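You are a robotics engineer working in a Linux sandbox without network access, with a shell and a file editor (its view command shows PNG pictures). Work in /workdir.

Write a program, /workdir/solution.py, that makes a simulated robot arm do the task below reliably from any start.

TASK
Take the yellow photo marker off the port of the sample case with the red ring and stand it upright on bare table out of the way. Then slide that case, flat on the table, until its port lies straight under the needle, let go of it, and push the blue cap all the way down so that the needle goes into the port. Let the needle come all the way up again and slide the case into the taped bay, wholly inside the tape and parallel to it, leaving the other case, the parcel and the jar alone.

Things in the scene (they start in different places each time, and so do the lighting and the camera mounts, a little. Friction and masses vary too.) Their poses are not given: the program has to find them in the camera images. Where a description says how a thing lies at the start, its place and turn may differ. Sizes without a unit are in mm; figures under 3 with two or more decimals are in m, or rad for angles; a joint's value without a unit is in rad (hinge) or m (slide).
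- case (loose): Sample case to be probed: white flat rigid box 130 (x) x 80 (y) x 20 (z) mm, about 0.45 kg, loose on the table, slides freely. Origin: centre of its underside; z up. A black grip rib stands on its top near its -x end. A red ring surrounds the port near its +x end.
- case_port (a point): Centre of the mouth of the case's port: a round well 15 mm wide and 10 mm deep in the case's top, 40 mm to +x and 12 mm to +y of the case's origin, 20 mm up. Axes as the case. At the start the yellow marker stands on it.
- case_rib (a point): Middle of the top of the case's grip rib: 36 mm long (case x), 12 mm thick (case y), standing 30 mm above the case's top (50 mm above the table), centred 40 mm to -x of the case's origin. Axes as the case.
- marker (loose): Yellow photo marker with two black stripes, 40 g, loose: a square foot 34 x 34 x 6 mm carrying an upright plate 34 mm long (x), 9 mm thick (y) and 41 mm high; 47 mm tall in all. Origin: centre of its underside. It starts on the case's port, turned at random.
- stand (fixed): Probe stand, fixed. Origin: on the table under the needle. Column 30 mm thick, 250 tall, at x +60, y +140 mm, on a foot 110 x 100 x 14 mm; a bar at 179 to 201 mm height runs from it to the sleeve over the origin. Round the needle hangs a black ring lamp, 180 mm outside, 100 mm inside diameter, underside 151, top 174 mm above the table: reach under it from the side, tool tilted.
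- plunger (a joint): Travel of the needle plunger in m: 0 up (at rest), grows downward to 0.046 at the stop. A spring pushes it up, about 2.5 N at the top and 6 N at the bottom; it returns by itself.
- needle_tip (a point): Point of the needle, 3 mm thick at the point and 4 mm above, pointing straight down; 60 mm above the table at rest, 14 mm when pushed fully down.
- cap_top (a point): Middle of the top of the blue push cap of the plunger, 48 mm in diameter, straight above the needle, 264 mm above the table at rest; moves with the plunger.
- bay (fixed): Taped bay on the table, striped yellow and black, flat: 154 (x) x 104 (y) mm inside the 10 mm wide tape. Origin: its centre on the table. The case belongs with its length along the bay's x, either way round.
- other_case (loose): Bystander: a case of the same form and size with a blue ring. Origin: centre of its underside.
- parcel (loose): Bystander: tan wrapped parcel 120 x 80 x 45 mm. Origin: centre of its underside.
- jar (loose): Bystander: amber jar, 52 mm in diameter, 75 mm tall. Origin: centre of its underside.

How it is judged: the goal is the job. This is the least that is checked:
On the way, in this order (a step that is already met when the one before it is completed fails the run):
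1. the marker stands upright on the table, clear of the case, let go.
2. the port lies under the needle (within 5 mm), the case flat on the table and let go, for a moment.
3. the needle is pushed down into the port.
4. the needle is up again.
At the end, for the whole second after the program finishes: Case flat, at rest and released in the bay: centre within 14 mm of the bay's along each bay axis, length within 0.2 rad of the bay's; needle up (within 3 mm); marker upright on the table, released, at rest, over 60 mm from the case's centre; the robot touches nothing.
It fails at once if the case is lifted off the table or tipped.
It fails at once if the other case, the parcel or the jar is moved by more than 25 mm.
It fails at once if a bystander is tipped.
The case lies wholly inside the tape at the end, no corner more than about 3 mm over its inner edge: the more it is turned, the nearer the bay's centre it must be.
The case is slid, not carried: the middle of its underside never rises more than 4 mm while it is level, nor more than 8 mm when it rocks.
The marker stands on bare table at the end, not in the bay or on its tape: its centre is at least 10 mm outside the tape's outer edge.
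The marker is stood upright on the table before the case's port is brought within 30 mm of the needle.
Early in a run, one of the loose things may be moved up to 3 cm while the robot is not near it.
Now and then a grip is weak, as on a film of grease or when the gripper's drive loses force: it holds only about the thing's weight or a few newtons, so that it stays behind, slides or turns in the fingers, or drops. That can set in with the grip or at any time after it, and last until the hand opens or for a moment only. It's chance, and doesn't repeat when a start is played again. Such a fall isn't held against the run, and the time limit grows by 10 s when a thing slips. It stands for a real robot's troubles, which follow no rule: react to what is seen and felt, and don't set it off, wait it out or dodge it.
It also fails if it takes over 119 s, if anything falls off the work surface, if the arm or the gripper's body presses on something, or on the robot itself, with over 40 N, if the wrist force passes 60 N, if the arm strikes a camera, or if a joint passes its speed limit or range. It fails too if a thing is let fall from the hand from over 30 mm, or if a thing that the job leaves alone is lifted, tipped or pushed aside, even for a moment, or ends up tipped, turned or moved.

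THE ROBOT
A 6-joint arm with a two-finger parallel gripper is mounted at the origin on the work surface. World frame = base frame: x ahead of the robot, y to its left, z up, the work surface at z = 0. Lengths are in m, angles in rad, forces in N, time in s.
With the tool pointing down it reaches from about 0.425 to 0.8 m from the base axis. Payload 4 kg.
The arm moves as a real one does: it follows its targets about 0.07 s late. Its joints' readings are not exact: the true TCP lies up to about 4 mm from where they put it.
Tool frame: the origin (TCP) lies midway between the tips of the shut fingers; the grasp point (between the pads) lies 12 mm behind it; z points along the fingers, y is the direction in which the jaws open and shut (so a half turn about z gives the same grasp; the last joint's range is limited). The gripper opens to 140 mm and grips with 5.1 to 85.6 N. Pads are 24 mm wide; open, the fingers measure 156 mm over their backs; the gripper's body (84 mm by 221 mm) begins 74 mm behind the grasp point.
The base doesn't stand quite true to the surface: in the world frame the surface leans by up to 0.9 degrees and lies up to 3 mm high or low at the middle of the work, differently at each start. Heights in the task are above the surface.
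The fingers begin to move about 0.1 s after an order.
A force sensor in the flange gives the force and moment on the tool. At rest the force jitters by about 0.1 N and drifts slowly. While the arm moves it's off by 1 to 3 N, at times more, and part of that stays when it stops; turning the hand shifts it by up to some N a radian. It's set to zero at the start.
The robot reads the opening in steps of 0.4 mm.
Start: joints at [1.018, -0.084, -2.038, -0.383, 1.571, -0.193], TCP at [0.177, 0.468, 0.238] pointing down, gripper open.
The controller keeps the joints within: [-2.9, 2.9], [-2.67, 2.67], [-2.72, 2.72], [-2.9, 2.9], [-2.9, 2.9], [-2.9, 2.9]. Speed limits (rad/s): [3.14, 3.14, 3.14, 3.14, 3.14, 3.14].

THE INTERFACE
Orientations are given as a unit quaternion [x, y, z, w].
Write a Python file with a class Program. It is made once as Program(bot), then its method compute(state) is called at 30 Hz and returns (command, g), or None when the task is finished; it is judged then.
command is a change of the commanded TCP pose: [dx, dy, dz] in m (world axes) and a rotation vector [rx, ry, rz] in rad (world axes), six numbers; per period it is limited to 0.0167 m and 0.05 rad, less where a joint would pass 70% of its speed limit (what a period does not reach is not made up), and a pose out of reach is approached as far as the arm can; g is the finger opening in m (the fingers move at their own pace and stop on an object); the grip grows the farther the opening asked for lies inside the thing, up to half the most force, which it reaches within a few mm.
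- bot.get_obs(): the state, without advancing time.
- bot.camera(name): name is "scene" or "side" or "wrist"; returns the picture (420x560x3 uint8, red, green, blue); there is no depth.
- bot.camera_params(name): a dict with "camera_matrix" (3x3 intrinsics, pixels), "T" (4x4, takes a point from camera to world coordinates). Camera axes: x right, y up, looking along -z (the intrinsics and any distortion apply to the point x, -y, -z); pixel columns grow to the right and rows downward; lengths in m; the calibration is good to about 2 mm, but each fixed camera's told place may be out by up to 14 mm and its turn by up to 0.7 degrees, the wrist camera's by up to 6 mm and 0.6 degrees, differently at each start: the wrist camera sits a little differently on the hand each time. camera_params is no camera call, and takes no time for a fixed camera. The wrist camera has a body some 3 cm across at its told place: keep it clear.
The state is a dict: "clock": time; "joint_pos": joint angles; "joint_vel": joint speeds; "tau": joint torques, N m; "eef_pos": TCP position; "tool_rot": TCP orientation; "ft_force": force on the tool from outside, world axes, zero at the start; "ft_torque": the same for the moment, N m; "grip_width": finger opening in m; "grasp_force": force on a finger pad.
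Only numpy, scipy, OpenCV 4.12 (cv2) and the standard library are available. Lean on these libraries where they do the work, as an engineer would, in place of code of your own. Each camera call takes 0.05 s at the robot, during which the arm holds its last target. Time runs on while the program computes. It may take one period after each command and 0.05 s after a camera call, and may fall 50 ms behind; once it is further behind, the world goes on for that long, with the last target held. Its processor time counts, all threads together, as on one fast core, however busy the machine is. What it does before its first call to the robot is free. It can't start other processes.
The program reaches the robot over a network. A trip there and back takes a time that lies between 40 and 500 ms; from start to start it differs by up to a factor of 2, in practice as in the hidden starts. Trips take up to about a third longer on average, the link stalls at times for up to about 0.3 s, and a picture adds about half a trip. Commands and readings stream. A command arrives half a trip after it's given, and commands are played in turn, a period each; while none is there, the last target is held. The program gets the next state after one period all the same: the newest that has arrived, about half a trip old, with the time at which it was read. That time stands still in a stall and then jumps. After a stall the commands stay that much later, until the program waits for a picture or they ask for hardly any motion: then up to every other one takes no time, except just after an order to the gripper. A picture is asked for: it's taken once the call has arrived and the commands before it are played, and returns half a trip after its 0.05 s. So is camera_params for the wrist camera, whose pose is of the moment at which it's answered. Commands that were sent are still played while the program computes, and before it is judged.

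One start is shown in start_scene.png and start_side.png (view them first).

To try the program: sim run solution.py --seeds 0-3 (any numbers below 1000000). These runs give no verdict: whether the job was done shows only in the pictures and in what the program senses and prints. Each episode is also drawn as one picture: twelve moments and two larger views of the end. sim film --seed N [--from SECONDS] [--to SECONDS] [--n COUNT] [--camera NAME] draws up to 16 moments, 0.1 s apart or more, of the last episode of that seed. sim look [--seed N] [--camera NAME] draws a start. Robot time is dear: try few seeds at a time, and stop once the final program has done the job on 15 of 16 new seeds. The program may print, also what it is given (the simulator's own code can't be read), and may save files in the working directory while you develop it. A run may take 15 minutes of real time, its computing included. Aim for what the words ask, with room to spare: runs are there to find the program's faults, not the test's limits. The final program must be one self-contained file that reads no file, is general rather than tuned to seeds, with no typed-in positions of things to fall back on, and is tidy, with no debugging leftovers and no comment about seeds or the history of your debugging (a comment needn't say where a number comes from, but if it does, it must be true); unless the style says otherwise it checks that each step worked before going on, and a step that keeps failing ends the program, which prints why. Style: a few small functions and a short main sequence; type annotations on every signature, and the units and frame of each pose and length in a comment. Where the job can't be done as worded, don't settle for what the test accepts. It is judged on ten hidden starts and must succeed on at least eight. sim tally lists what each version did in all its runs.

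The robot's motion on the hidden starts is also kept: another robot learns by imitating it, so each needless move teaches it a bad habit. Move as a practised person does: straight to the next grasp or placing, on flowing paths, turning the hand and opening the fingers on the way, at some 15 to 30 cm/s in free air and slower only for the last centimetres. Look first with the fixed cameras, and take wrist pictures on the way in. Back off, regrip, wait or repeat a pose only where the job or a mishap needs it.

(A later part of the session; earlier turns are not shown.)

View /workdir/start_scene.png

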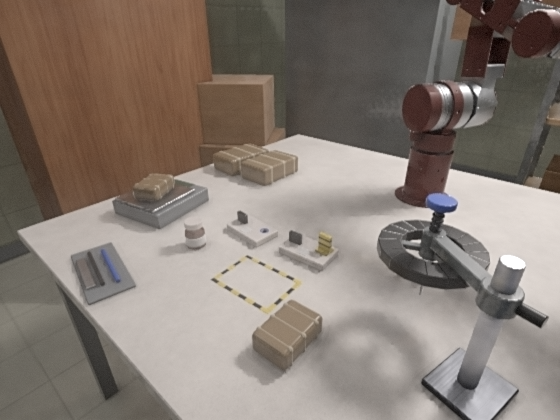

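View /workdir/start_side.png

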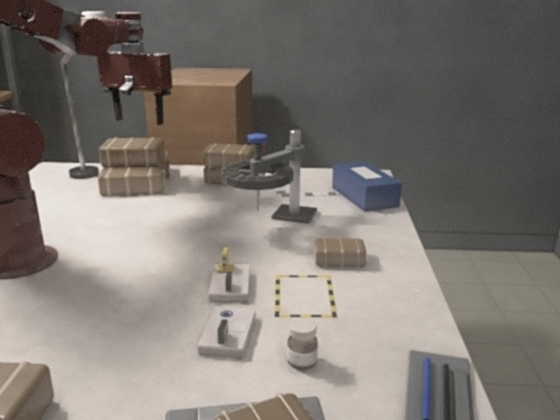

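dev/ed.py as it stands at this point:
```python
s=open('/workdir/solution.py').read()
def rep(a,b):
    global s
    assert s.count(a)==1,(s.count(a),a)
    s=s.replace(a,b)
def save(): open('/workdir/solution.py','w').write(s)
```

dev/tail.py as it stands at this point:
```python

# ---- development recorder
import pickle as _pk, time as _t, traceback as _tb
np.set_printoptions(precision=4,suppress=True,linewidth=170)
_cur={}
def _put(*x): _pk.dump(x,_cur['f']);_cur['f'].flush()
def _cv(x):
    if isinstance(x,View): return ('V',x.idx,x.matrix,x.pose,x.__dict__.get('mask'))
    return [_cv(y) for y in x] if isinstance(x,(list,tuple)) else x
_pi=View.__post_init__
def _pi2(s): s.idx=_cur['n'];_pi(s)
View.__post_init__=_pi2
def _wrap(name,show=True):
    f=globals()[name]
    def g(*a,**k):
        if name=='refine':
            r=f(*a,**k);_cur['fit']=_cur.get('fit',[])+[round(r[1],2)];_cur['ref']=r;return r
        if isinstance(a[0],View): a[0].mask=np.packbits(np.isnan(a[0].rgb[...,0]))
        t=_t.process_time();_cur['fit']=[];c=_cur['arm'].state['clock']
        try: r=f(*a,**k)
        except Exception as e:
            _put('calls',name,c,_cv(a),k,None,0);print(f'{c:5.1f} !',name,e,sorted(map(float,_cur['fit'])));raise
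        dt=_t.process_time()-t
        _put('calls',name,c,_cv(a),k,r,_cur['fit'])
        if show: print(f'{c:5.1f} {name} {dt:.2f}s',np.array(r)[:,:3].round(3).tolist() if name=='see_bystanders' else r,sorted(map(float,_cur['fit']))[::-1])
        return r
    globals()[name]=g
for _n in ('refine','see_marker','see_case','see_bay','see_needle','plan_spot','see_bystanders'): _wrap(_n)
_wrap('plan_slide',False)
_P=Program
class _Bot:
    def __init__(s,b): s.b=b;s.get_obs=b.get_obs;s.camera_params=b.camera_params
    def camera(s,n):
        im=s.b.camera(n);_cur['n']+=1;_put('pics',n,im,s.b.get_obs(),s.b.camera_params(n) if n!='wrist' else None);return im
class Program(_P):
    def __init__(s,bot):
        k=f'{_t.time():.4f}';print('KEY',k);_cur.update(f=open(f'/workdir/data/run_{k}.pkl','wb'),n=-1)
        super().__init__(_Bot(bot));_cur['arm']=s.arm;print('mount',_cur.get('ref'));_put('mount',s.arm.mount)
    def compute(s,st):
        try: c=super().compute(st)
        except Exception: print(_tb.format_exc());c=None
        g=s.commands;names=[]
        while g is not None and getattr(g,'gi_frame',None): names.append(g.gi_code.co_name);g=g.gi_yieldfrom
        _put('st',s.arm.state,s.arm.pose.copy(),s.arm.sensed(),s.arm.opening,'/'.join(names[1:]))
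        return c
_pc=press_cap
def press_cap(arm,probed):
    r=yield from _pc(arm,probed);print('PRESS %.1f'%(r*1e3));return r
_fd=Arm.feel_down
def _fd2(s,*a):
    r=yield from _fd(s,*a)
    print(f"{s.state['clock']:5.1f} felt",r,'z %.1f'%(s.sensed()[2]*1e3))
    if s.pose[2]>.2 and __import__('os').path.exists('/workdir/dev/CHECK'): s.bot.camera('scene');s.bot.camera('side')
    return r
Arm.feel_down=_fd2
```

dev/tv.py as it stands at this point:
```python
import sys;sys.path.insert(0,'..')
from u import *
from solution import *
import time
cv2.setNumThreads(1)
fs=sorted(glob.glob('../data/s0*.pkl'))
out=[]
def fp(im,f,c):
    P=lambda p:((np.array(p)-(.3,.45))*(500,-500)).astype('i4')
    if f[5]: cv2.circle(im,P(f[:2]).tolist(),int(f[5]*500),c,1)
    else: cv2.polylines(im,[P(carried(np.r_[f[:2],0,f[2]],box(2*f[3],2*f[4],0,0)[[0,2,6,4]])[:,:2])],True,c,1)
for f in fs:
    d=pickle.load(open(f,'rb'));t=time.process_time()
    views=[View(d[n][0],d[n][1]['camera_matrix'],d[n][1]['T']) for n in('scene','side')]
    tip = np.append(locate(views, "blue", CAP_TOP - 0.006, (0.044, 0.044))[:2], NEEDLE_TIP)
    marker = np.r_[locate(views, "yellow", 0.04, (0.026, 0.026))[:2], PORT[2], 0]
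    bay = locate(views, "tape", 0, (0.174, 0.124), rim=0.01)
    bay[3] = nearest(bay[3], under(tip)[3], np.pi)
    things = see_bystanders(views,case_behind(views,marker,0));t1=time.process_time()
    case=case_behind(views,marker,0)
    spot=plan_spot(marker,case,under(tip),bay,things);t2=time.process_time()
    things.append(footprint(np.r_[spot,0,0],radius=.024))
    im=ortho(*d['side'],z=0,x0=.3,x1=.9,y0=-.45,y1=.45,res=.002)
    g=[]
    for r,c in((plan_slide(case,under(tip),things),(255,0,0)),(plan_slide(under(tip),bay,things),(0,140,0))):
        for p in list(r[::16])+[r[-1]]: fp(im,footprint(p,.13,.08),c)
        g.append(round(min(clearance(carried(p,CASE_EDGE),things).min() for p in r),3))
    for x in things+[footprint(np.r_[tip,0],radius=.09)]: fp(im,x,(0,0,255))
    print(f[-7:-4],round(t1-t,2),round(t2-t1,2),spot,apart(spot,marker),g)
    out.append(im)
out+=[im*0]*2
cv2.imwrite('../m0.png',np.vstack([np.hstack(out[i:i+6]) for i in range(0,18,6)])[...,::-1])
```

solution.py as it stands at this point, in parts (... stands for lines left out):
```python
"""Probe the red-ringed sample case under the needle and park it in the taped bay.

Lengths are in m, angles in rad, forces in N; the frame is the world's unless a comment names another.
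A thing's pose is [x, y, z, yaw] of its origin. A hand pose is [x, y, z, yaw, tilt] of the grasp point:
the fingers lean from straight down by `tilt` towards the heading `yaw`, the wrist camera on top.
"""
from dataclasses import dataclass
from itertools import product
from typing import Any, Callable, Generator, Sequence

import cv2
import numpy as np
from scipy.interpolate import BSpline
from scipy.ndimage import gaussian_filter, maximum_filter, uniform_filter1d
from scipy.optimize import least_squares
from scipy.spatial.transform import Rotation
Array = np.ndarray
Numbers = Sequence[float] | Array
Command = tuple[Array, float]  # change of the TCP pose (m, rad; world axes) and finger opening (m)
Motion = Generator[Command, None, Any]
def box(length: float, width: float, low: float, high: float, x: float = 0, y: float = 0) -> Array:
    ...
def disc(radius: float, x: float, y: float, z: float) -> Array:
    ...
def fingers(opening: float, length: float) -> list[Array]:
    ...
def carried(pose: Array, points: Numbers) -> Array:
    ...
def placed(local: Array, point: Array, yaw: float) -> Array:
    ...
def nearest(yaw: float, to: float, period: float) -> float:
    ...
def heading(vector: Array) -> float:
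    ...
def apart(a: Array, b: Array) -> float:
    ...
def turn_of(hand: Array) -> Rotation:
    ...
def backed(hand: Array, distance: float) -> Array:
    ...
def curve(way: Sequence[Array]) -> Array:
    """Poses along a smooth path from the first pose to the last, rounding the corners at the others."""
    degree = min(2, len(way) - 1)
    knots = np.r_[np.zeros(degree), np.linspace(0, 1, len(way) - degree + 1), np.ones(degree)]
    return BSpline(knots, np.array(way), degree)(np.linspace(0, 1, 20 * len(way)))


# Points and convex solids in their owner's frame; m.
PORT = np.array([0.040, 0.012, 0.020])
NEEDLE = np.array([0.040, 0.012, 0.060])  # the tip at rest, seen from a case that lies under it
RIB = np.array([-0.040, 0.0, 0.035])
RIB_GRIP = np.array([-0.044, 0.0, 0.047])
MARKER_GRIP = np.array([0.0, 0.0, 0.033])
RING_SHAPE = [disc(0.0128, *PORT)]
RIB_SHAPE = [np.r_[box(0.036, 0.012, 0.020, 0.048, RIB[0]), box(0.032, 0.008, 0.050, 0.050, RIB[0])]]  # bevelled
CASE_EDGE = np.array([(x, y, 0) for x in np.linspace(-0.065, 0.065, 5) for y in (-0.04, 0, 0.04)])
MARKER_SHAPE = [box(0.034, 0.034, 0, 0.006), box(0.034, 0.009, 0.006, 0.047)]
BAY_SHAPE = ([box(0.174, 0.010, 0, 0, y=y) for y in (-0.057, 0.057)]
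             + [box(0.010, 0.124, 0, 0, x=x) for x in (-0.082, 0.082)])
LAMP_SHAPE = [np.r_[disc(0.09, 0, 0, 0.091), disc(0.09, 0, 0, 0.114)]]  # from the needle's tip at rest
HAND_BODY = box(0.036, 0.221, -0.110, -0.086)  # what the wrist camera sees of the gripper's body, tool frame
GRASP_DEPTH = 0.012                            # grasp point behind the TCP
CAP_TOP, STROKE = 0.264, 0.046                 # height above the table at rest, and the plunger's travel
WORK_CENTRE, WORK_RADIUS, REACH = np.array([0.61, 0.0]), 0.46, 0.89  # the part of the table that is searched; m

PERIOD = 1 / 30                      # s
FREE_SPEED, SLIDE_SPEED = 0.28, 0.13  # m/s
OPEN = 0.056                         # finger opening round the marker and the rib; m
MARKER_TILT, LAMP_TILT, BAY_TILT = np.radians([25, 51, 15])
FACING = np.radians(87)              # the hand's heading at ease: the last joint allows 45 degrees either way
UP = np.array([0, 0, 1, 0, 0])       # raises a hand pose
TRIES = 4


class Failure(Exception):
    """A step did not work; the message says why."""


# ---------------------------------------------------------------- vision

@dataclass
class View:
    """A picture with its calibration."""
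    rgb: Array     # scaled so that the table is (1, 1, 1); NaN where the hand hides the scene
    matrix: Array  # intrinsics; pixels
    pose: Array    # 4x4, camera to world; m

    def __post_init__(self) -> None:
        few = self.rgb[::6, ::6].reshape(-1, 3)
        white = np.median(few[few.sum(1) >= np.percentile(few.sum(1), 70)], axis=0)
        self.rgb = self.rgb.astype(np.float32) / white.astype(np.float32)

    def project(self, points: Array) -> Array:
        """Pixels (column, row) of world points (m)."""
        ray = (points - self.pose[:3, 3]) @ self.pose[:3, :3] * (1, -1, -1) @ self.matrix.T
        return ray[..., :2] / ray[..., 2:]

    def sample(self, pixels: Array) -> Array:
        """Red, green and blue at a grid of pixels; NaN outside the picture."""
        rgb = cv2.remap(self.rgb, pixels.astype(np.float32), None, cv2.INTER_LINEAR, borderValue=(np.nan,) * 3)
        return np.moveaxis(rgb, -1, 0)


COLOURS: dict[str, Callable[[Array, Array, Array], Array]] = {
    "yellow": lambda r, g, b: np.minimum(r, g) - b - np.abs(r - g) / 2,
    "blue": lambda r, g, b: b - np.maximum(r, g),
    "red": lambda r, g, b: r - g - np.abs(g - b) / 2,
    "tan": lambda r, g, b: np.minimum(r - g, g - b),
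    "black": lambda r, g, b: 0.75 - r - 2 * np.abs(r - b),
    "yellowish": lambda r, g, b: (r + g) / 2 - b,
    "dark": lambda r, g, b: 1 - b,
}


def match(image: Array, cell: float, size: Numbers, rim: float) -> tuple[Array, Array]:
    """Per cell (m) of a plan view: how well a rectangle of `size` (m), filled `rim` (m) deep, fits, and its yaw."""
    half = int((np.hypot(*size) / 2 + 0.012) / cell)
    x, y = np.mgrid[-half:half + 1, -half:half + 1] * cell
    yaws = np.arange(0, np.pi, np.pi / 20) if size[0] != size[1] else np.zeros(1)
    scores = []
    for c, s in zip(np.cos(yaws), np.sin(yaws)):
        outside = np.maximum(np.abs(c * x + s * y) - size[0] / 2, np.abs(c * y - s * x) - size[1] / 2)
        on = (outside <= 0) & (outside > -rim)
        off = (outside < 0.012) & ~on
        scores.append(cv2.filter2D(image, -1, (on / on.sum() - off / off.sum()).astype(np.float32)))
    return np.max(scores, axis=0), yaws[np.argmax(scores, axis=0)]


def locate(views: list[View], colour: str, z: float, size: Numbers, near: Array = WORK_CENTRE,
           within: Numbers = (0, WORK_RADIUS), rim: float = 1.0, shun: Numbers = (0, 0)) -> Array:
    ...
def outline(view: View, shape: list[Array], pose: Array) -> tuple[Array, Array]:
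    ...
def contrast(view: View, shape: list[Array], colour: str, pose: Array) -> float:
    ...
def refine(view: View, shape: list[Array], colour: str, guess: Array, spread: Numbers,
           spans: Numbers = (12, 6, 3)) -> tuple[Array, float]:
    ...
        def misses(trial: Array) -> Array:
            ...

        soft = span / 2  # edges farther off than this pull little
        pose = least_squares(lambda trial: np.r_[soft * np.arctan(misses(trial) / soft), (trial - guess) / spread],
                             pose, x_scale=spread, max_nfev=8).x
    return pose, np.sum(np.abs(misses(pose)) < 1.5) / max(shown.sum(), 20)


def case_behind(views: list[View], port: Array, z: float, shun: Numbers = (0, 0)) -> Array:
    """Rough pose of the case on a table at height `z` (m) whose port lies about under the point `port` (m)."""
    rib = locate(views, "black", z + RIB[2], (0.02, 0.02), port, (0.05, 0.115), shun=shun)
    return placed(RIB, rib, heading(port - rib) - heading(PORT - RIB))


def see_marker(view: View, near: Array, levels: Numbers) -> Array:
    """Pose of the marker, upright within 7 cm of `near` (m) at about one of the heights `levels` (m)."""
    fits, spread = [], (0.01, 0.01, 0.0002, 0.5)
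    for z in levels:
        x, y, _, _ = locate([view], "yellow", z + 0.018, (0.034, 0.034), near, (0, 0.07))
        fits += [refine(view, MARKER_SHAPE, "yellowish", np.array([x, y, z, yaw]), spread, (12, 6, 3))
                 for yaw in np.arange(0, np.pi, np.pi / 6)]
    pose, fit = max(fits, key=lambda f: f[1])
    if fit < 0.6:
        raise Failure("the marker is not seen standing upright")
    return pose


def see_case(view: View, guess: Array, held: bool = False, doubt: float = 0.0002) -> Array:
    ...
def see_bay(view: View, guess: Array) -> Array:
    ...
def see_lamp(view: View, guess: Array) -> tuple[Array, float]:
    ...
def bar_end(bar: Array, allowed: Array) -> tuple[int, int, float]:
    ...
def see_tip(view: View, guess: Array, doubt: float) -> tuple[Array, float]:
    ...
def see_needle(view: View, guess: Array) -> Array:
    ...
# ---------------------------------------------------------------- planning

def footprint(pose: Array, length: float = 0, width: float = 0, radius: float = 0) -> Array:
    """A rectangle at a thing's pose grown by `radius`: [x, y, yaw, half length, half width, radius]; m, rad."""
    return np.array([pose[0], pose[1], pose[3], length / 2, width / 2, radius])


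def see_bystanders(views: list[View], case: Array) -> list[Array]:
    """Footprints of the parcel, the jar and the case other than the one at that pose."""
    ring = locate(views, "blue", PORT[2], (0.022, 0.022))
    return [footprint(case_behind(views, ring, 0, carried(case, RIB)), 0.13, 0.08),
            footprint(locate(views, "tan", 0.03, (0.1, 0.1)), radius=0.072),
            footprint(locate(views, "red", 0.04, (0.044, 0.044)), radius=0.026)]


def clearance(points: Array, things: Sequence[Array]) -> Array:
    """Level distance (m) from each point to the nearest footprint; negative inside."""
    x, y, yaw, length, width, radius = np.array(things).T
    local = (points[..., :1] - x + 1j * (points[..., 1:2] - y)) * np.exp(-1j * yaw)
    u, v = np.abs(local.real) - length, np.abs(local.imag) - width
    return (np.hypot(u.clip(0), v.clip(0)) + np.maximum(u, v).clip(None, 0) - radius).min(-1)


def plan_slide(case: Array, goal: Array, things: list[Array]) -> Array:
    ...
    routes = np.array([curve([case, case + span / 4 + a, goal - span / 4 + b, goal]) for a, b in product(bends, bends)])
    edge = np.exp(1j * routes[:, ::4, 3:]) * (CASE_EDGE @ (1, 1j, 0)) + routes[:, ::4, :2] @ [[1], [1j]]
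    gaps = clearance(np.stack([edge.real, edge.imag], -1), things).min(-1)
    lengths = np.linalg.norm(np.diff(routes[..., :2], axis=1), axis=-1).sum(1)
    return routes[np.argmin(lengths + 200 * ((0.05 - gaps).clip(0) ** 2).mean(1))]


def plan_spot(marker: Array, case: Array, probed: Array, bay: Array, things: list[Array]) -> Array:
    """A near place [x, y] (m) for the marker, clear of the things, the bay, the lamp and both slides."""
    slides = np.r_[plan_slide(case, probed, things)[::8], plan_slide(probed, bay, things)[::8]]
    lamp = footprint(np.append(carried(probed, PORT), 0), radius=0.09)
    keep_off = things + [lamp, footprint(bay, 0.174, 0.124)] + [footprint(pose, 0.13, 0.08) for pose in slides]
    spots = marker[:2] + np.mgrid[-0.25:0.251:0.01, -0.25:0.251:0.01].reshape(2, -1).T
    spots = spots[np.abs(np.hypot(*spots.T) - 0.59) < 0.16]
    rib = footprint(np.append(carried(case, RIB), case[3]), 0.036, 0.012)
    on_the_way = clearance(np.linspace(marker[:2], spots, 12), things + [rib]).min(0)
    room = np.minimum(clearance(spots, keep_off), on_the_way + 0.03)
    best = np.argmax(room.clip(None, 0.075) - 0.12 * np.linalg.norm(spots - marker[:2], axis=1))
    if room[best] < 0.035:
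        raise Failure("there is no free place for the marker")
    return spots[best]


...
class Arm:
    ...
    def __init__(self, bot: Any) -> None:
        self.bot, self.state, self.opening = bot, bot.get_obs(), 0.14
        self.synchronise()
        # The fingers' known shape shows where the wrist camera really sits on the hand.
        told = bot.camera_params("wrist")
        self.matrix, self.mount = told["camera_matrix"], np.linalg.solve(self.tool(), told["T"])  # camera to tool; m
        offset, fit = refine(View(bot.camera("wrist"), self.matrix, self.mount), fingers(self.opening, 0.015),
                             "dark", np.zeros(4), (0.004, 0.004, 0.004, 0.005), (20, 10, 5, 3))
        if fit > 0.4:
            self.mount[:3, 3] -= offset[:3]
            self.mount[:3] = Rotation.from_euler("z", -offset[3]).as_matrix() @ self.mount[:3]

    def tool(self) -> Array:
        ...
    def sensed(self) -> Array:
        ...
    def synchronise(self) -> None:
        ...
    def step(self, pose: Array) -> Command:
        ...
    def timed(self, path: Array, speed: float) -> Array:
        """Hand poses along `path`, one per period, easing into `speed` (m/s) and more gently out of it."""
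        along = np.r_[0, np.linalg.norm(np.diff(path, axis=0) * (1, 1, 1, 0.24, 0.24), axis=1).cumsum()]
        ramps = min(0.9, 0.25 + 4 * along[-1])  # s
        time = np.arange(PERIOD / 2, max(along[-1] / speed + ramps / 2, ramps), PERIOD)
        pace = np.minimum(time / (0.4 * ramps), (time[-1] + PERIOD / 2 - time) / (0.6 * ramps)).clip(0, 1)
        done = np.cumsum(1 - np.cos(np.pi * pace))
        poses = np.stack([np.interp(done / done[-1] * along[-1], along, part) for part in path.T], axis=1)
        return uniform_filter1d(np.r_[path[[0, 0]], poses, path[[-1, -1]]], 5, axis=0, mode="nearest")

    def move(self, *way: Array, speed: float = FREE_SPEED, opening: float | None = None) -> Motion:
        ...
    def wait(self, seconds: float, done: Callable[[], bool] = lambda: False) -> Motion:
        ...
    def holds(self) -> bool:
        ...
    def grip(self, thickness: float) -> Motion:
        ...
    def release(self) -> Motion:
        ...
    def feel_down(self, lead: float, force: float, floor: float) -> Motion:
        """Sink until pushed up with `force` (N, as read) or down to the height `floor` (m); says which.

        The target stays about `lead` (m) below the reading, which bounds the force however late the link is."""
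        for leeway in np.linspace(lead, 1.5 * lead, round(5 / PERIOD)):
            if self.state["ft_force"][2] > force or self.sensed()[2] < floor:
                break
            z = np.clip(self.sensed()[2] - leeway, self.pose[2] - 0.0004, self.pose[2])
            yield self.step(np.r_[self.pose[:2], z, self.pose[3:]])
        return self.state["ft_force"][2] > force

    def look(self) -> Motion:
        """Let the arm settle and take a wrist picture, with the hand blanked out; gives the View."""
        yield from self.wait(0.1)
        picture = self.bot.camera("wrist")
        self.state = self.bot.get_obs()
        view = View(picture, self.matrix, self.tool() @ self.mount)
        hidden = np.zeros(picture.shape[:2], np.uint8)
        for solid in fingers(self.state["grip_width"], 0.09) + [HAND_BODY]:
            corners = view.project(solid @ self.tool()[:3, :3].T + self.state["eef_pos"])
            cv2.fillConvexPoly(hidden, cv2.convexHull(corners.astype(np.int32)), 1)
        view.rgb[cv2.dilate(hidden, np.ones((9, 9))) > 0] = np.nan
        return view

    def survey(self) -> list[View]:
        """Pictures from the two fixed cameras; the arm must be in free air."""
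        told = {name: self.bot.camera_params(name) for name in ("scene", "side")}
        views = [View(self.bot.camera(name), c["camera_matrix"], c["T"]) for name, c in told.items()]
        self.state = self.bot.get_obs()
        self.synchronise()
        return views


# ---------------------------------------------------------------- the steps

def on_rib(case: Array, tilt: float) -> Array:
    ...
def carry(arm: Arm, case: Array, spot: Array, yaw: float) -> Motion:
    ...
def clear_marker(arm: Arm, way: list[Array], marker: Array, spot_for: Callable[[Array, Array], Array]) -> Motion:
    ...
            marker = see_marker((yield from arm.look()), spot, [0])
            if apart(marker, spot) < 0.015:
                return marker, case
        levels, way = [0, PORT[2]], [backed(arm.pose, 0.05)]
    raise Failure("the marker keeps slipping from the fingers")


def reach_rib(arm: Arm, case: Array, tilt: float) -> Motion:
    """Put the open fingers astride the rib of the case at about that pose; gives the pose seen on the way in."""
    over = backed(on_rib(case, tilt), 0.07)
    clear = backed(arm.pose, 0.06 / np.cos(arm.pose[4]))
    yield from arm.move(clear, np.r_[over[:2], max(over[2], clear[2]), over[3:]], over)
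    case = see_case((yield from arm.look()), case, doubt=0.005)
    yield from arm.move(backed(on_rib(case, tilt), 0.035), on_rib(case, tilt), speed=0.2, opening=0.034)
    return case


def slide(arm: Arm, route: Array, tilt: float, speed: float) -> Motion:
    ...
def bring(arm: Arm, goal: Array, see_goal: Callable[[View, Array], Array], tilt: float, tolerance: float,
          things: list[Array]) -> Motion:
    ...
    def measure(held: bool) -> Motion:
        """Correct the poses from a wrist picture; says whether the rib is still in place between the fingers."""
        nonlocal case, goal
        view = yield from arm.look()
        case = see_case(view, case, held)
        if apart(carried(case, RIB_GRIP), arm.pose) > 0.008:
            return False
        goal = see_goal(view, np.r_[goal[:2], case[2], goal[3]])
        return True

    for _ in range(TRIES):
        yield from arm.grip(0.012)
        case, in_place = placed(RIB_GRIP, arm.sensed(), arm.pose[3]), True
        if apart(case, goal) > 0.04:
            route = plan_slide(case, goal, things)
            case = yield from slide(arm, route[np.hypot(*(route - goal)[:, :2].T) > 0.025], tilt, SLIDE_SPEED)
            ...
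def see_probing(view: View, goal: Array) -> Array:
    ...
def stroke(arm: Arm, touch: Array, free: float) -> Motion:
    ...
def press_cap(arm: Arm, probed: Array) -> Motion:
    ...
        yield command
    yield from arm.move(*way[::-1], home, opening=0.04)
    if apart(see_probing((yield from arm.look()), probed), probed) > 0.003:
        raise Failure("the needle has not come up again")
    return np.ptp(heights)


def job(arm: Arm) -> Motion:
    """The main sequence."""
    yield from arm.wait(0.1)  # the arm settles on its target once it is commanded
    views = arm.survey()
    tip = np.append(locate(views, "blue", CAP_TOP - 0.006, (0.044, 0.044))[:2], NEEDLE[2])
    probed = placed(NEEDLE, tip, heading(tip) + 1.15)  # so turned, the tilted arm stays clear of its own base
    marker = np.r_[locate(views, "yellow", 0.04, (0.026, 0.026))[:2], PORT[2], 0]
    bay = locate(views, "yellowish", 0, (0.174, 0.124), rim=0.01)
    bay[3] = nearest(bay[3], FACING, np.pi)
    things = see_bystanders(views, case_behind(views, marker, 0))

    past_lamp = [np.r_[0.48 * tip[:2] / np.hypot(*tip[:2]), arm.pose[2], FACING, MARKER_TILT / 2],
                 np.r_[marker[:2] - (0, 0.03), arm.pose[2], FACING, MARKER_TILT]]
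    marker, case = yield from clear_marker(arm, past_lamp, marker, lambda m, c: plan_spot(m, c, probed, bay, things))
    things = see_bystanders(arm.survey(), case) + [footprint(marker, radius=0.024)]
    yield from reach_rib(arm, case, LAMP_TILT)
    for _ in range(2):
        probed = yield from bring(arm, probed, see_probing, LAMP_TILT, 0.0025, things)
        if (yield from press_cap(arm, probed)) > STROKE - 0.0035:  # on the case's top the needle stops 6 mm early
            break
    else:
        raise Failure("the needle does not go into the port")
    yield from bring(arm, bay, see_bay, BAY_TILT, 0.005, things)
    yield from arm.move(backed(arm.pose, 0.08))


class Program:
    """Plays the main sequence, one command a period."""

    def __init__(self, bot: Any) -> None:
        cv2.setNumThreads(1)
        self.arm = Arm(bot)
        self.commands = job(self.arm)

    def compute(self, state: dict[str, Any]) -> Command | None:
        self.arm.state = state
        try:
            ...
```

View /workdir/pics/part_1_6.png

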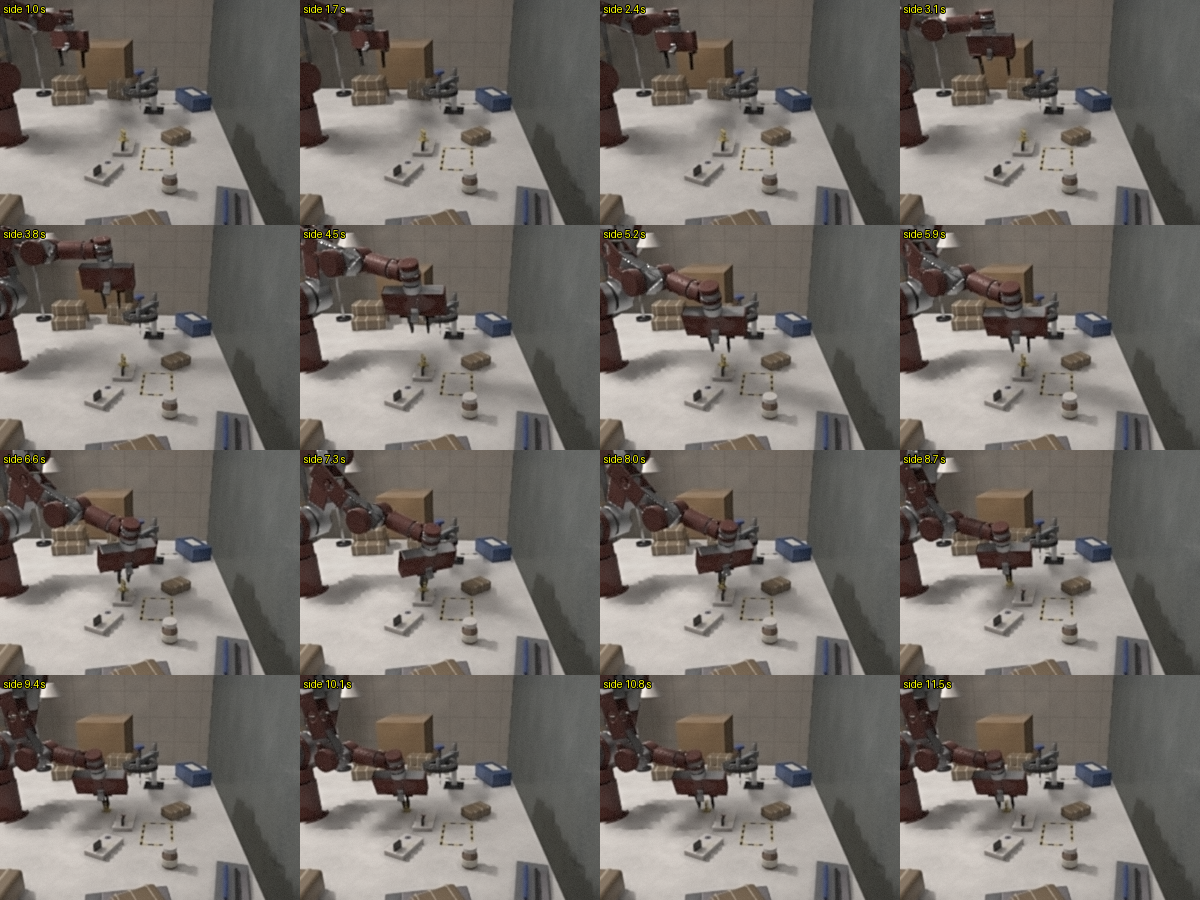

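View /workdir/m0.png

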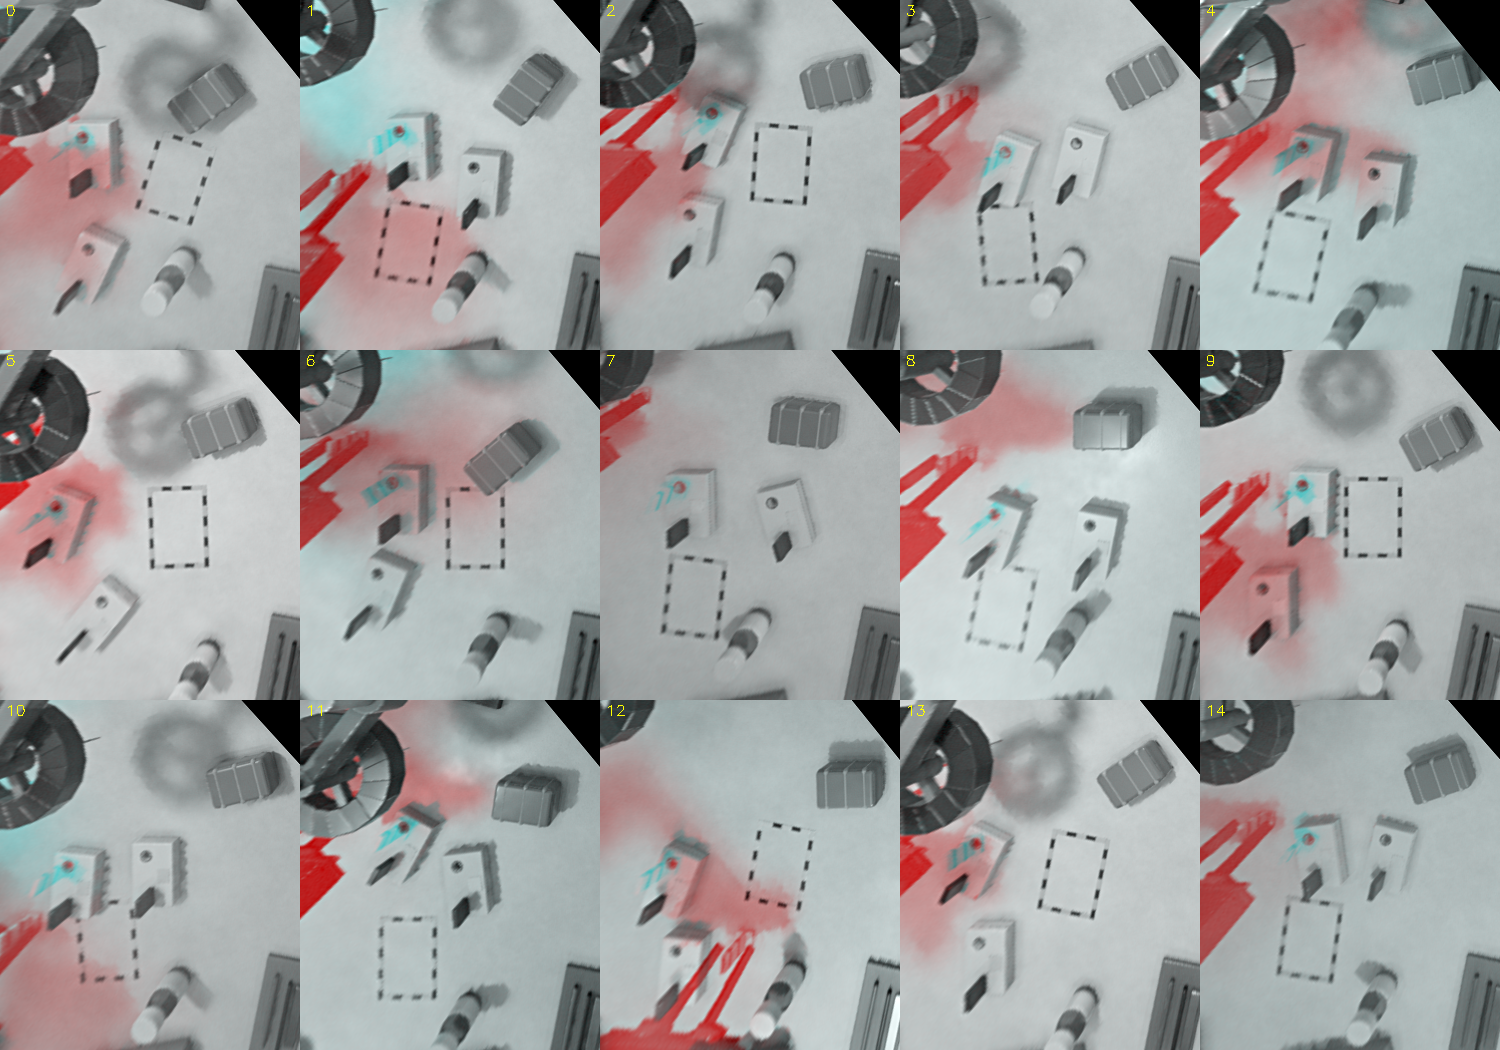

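```bash
cd /workdir/dev; python3 - <<'E'
from ed import *
import ed
# bystanders
a=ed.s.index('def see_bystanders');b=ed.s.index('def clearance')
ed.s=ed.s[:a]+'''def bystanders(places: list[Array], yaw: float) -> list[Array]:
    """Footprints of the other case, turned by `yaw`, the parcel and the jar, from the places (m) of their patches."""
    ring, parcel, jar = places
    return [footprint(placed(PORT, ring, yaw), 0.13, 0.08), footprint(parcel, radius=0.072), footprint(jar, radius=0.026)]


'''+ed.s[b:]
a=ed.s.index('def case_behind');b=ed.s.index('def see_marker')
ed.s=ed.s[:a]+'''def case_at(views: list[View], port: Array, shun: Numbers = (0, 0)) -> Array:
    """Rough pose of the case whose port lies under the point `port`; its rib is not the one at `shun` (m)."""
    rib = locate(views, "black", RIB[2], (0.02, 0.02), port, (0.05, 0.115), shun=shun)
    return placed(PORT, np.append(port[:2], PORT[2]), heading(port - rib) - heading(PORT - RIB))


def follow(views: list[View], patch: tuple[str, float, Numbers], place: Array) -> Array:
    """Where a patch last seen at `place` (m) is now; still there if the arm hides it."""
    try:
        return locate(views, *patch, place, (0, 0.045))
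    except Failure:
        return place


'''+ed.s[b:]
rep('''    "tan": lambda r, g, b: np.minimum(r - g, g - b),
''','''    "tan": lambda r, g, b: np.minimum(r - b, r / 5),
''')
rep('''

def match(''','''
# Colour, height (m) and size (m) of the patches that mark the other case's port, the parcel and the jar.
PATCHES = [("blue", PORT[2], (0.022, 0.022)), ("tan", 0.025, (0.1, 0.1)), ("red", 0.04, (0.044, 0.044))]


def match(''')
# arm
a=ed.s.index('        self.synchronise()\n        # The fingers');b=ed.s.index('    def tool(')
ed.s=ed.s[:a]+'''        self.synchronise()

    def calibrate(self) -> None:
        """Find where the wrist camera really sits on the hand from the known shape of the fingertips."""
        told, picture = self.bot.camera_params("wrist"), self.bot.camera("wrist")
        self.state = self.bot.get_obs()
        self.matrix, self.mount = told["camera_matrix"], np.linalg.solve(self.tool(), told["T"])  # camera to tool; m
        offset, fit = refine(View(picture, self.matrix, self.mount), fingers(self.opening, 0.015), "dark",
                             np.zeros(4), (0.004, 0.004, 0.004, 0.005), (20, 10, 5, 3))
        if fit > 0.4:
            self.mount[:3, 3] -= offset[:3]
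            self.mount[:3] = Rotation.from_euler("z", -offset[3]).as_matrix() @ self.mount[:3]

'''+ed.s[b:]
rep('''        self.synchronise()

    def calibrate(self) -> None:
        """Find where the wrist camera really sits on the hand from the known shape of the fingertips."""
        told, picture = self.bot.camera_params("wrist"), self.bot.camera("wrist")
        self.state = self.bot.get_obs()
        self.matrix, self.mount = told["camera_matrix"], np.linalg.solve(self.tool(), told["T"])  # camera to tool; m
        offset, fit = refine(View(picture, self.matrix, self.mount), fingers(self.opening, 0.015), "dark",
''','''        self.synchronise()
        told = bot.camera_params("wrist")
        self.matrix, self.mount = told["camera_matrix"], np.linalg.solve(self.tool(), told["T"])  # camera to tool; m

    def calibrate(self) -> None:
        """Find where the wrist camera really sits on the hand from the known shape of the fingertips."""
        offset, fit = refine(View(self.bot.camera("wrist"), self.matrix, self.mount), fingers(self.opening, 0.015), "dark",
''')
rep('''        self.state = self.bot.get_obs()
        view = View(''','''        self.state = self.bot.get_obs()
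        if not self.holds() and np.abs((self.sensed() - self.pose) * HAND_SCALE).max() > 0.004:
            self.synchronise()  # the controller did not follow all commands
        view = View(''')
rep('* (1, 1, 1, 0.24, 0.24)','* HAND_SCALE')
rep('TRIES = 4\n','HAND_SCALE = np.array([1, 1, 1, 0.24, 0.24])  # weighs a hand pose\'s turns against its shifts; m/rad\nTRIES = 4\n')
rep('''            if self.state["ft_force"][2] > force or self.sensed()[2] < floor:
                break
''','''            if self.sensed()[2] < floor:
                break
            if self.state["ft_force"][2] > force and apart(self.sensed(), self.pose) < 0.002:
                return True
''')
rep('''        return self.state["ft_force"][2] > force
''','''        return False
''')
a=ed.s.index('def carry');b=ed.s.index('def reach_rib')
ed.s=ed.s[:a]+'''def carry(arm: Arm, case: Array, spot: Array) -> Motion:
    """Carry the held marker low, off the case, and set it down at `spot` [x, y] (m); gives where it was last held."""
    grasp, down = arm.pose, np.r_[spot, MARKER_GRIP[2] + 0.004, FACING, MARKER_TILT]
    level = np.linspace(grasp, down, 20)
    level[:, 2] = grasp[2] + 0.013
    off_case = level[np.argmax(clearance(level, [footprint(case, 0.13, 0.08)]) > 0.03)]
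    last = arm.sensed()
    for pose in arm.timed(curve([grasp, level[0], off_case, down + 0.01 * UP, down]), 0.2):
        if not arm.holds():
            return last[:2]
        last = arm.sensed()
        yield arm.step(pose)
    yield from arm.feel_down(0.002, arm.state["ft_force"][2] + 4, down[2] - 0.011)
    return spot


def clear_marker(arm: Arm, way: list[Array], case: Array, spot_for: Callable[[Array], Array]) -> Motion:
    """Stand the marker on the table, coming by the hand poses `way`; gives the marker's and the case's pose."""
    place, levels = carried(case, PORT)[:2], [PORT[2]]
    for attempt in range(TRIES):
        over = np.r_[place - (0, 0.035), PORT[2] + MARKER_GRIP[2], FACING, MARKER_TILT]
        yield from arm.move(*way, backed(over, 0.09), opening=OPEN)
        marker = see_marker((yield from arm.look()), place, levels)
        if attempt == 0:
            case = placed(PORT, marker, case[3])
            spot = spot_for(case)
        # Either pair of the plate's sides will do: that spares the wrist and keeps the hand's long side off the lamp.
        grasp = np.r_[carried(marker, MARKER_GRIP), nearest(marker[3], heading(marker) + 1.6, np.pi / 2), MARKER_TILT]
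        thickness = 0.009 if abs(np.cos(grasp[3] - marker[3])) > 0.5 else 0.034
        yield from arm.move(backed(grasp, 0.045), grasp, speed=0.22, opening=thickness + 0.022)
        yield from arm.grip(thickness)
        place = yield from carry(arm, case, spot)
        yield from arm.release()
        if apart(place, spot) < 0.005:
            with suppress(Failure):
                marker = see_marker((yield from arm.look()), spot, [0])
                if apart(marker, spot) < 0.015:
                    return marker, case
        levels, way = [0, PORT[2]], [backed(arm.pose, 0.05)]
    raise Failure("the marker keeps slipping from the fingers")


'''+ed.s[b:]
rep('from dataclasses','from contextlib import suppress\nfrom dataclasses')
rep('def plan_spot(marker: Array, case: Array,','def plan_spot(case: Array,')
rep('''    slides = np.r_[plan''','''    marker = carried(case, PORT)
    slides = np.r_[plan''')
rep('> 0.025], tilt','> 0.014], tilt')
a=ed.s.index('def job');b=ed.s.index('class Program')
ed.s=ed.s[:a]+'''def job(arm: Arm) -> Motion:
    """The main sequence."""
    yield from arm.wait(0.1)  # the arm settles on its target once it is commanded
    arm.calibrate()
    views = arm.survey()
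    tip = np.append(locate(views, "blue", CAP_TOP - 0.006, (0.044, 0.044))[:2], NEEDLE[2])
    probed = placed(NEEDLE, tip, heading(tip) + 1.15)  # so turned, the tilted arm stays clear of its own base
    case = case_at(views, locate(views, "yellow", 0.04, (0.026, 0.026)))
    bay = locate(views, "yellowish", 0, (0.174, 0.124), rim=0.01)
    bay[3] = nearest(bay[3], FACING, np.pi)
    places = [locate(views, *patch) for patch in PATCHES]
    other_yaw = case_at(views, places[0], carried(case, RIB))[3]
    things = bystanders(places, other_yaw)

    past_lamp = [np.r_[0.48 * tip[:2] / np.hypot(*tip[:2]), arm.pose[2], FACING, MARKER_TILT / 2],
                 np.r_[case[:2], arm.pose[2], FACING, MARKER_TILT]]
    marker, case = yield from clear_marker(arm, past_lamp, case, lambda seen: plan_spot(seen, probed, bay, things))
    marker = footprint(marker, radius=0.024)
    yield from reach_rib(arm, case, LAMP_TILT)
    for _ in range(2):
        probed = yield from bring(arm, probed, see_probing, LAMP_TILT, 0.0025, things + [marker])
        if (yield from press_cap(arm, probed)) > STROKE - 0.0035:  # on the case's top the needle stops 6 mm early
            break
    else:
        raise Failure("the needle does not go into the port")
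    views = arm.survey()
    things = bystanders([follow(views, *pair) for pair in zip(PATCHES, places)], other_yaw)
    yield from bring(arm, bay, see_bay, BAY_TILT, 0.005, things + [marker])
    yield from arm.move(backed(arm.pose, 0.08))


'''+ed.s[b:]
save()
E
sed -i "s/'see_bystanders'/'bystanders'/g" tail.py
python3 - <<'E'
s=open('tail.py').read()
s=s.replace("        g=s.commands;","        if c is None: s.arm.bot.camera('scene');s.arm.bot.camera('side')\n        g=s.commands;")
s=s.replace("print('mount',_cur.get('ref'));_put('mount',s.arm.mount)","")
s=s.replace("_cur['arm']=s.arm;","_cur['arm']=s.arm")
s+='''_ca=Arm.calibrate
def _ca2(s): _ca(s);print('mount',_cur['ref']);_put('mount',s.mount)
Arm.calibrate=_ca2
'''
open('tail.py','w').write(s)
s=open('tv.py').read()
s=s.replace("things = see_bystanders(views,case_behind(views,marker,0))","case=case_at(views,marker);places=[locate(views,*p) for p in PATCHES];things=bystanders(places,case_at(views,places[0],carried(case,RIB))[3])").replace("    case=case_behind(views,marker,0)\n","").replace('"tape"','"yellowish"').replace('plan_spot(marker,','plan_spot(').replace('NEEDLE_TIP','.06').replace("out=[]","out=[]\nunder=lambda tip:placed(NEEDLE,tip,heading(tip)+1.15)").replace("d['side'],z=0,","d['scene'],z=0.025,")
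open('tv.py','w').write(s)
E
python3 tv.py
```

View /workdir/m0.png

```text
000 0.48 0.06 [0.4287 0.056 ] 0.11401754250991378 [np.float64(0.052), np.float64(0.04)]
001 0.45 0.05 [ 0.4185 -0.1056] 0.12206555615733701 [np.float64(0.058), np.float64(0.052)]
002 0.45 0.06 [0.4642 0.068 ] 0.12083045973594571 [np.float64(0.052), np.float64(0.051)]
003 0.43 0.06 [ 0.4346 -0.0057] 0.13038404810405296 [np.float64(0.051), np.float64(0.049)]
004 0.44 0.06 [ 0.4594 -0.0054] 0.10770329614269004 [np.float64(0.054), np.float64(0.05)]
005 0.44 0.06 [0.4198 0.113 ] 0.1824828759089466 [np.float64(0.053), np.float64(0.039)]
006 0.43 0.06 [0.4293 0.0318] 0.11180339887498945 [np.float64(0.046), np.float64(0.005)]
007 0.39 0.07 [0.4122 0.1286] 0.1835755975068582 [np.float64(0.05), np.float64(0.054)]
008 0.46 0.07 [0.4387 0.0337] 0.14422205101855953 [np.float64(0.05), np.float64(0.048)]
009 0.44 0.07 [ 0.4313 -0.0196] 0.10999999999999999 [np.float64(0.058), np.float64(0.072)]
010 0.32 0.04 [ 0.3733 -0.22  ] 0.16401219466856728 [np.float64(0.044), np.float64(0.04)]
011 0.33 0.04 [0.4329 0.0355] 0.12083045973594571 [np.float64(0.044), np.float64(0.037)]
012 0.36 0.04 [ 0.6037 -0.2662] 0.22022715545545232 [np.float64(0.038), np.float64(0.068)]
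013 0.34 0.06 [0.4253 0.0651] 0.13038404810405296 [np.float64(0.055), np.float64(0.053)]
014 0.32 0.04 [ 0.439  -0.0292] 0.1104536101718726 [np.float64(0.044), np.float64(0.051)]
015 0.34 0.04 [0.4266 0.0859] 0.17088007490635065 [np.float64(0.054), np.float64(0.05)]
```

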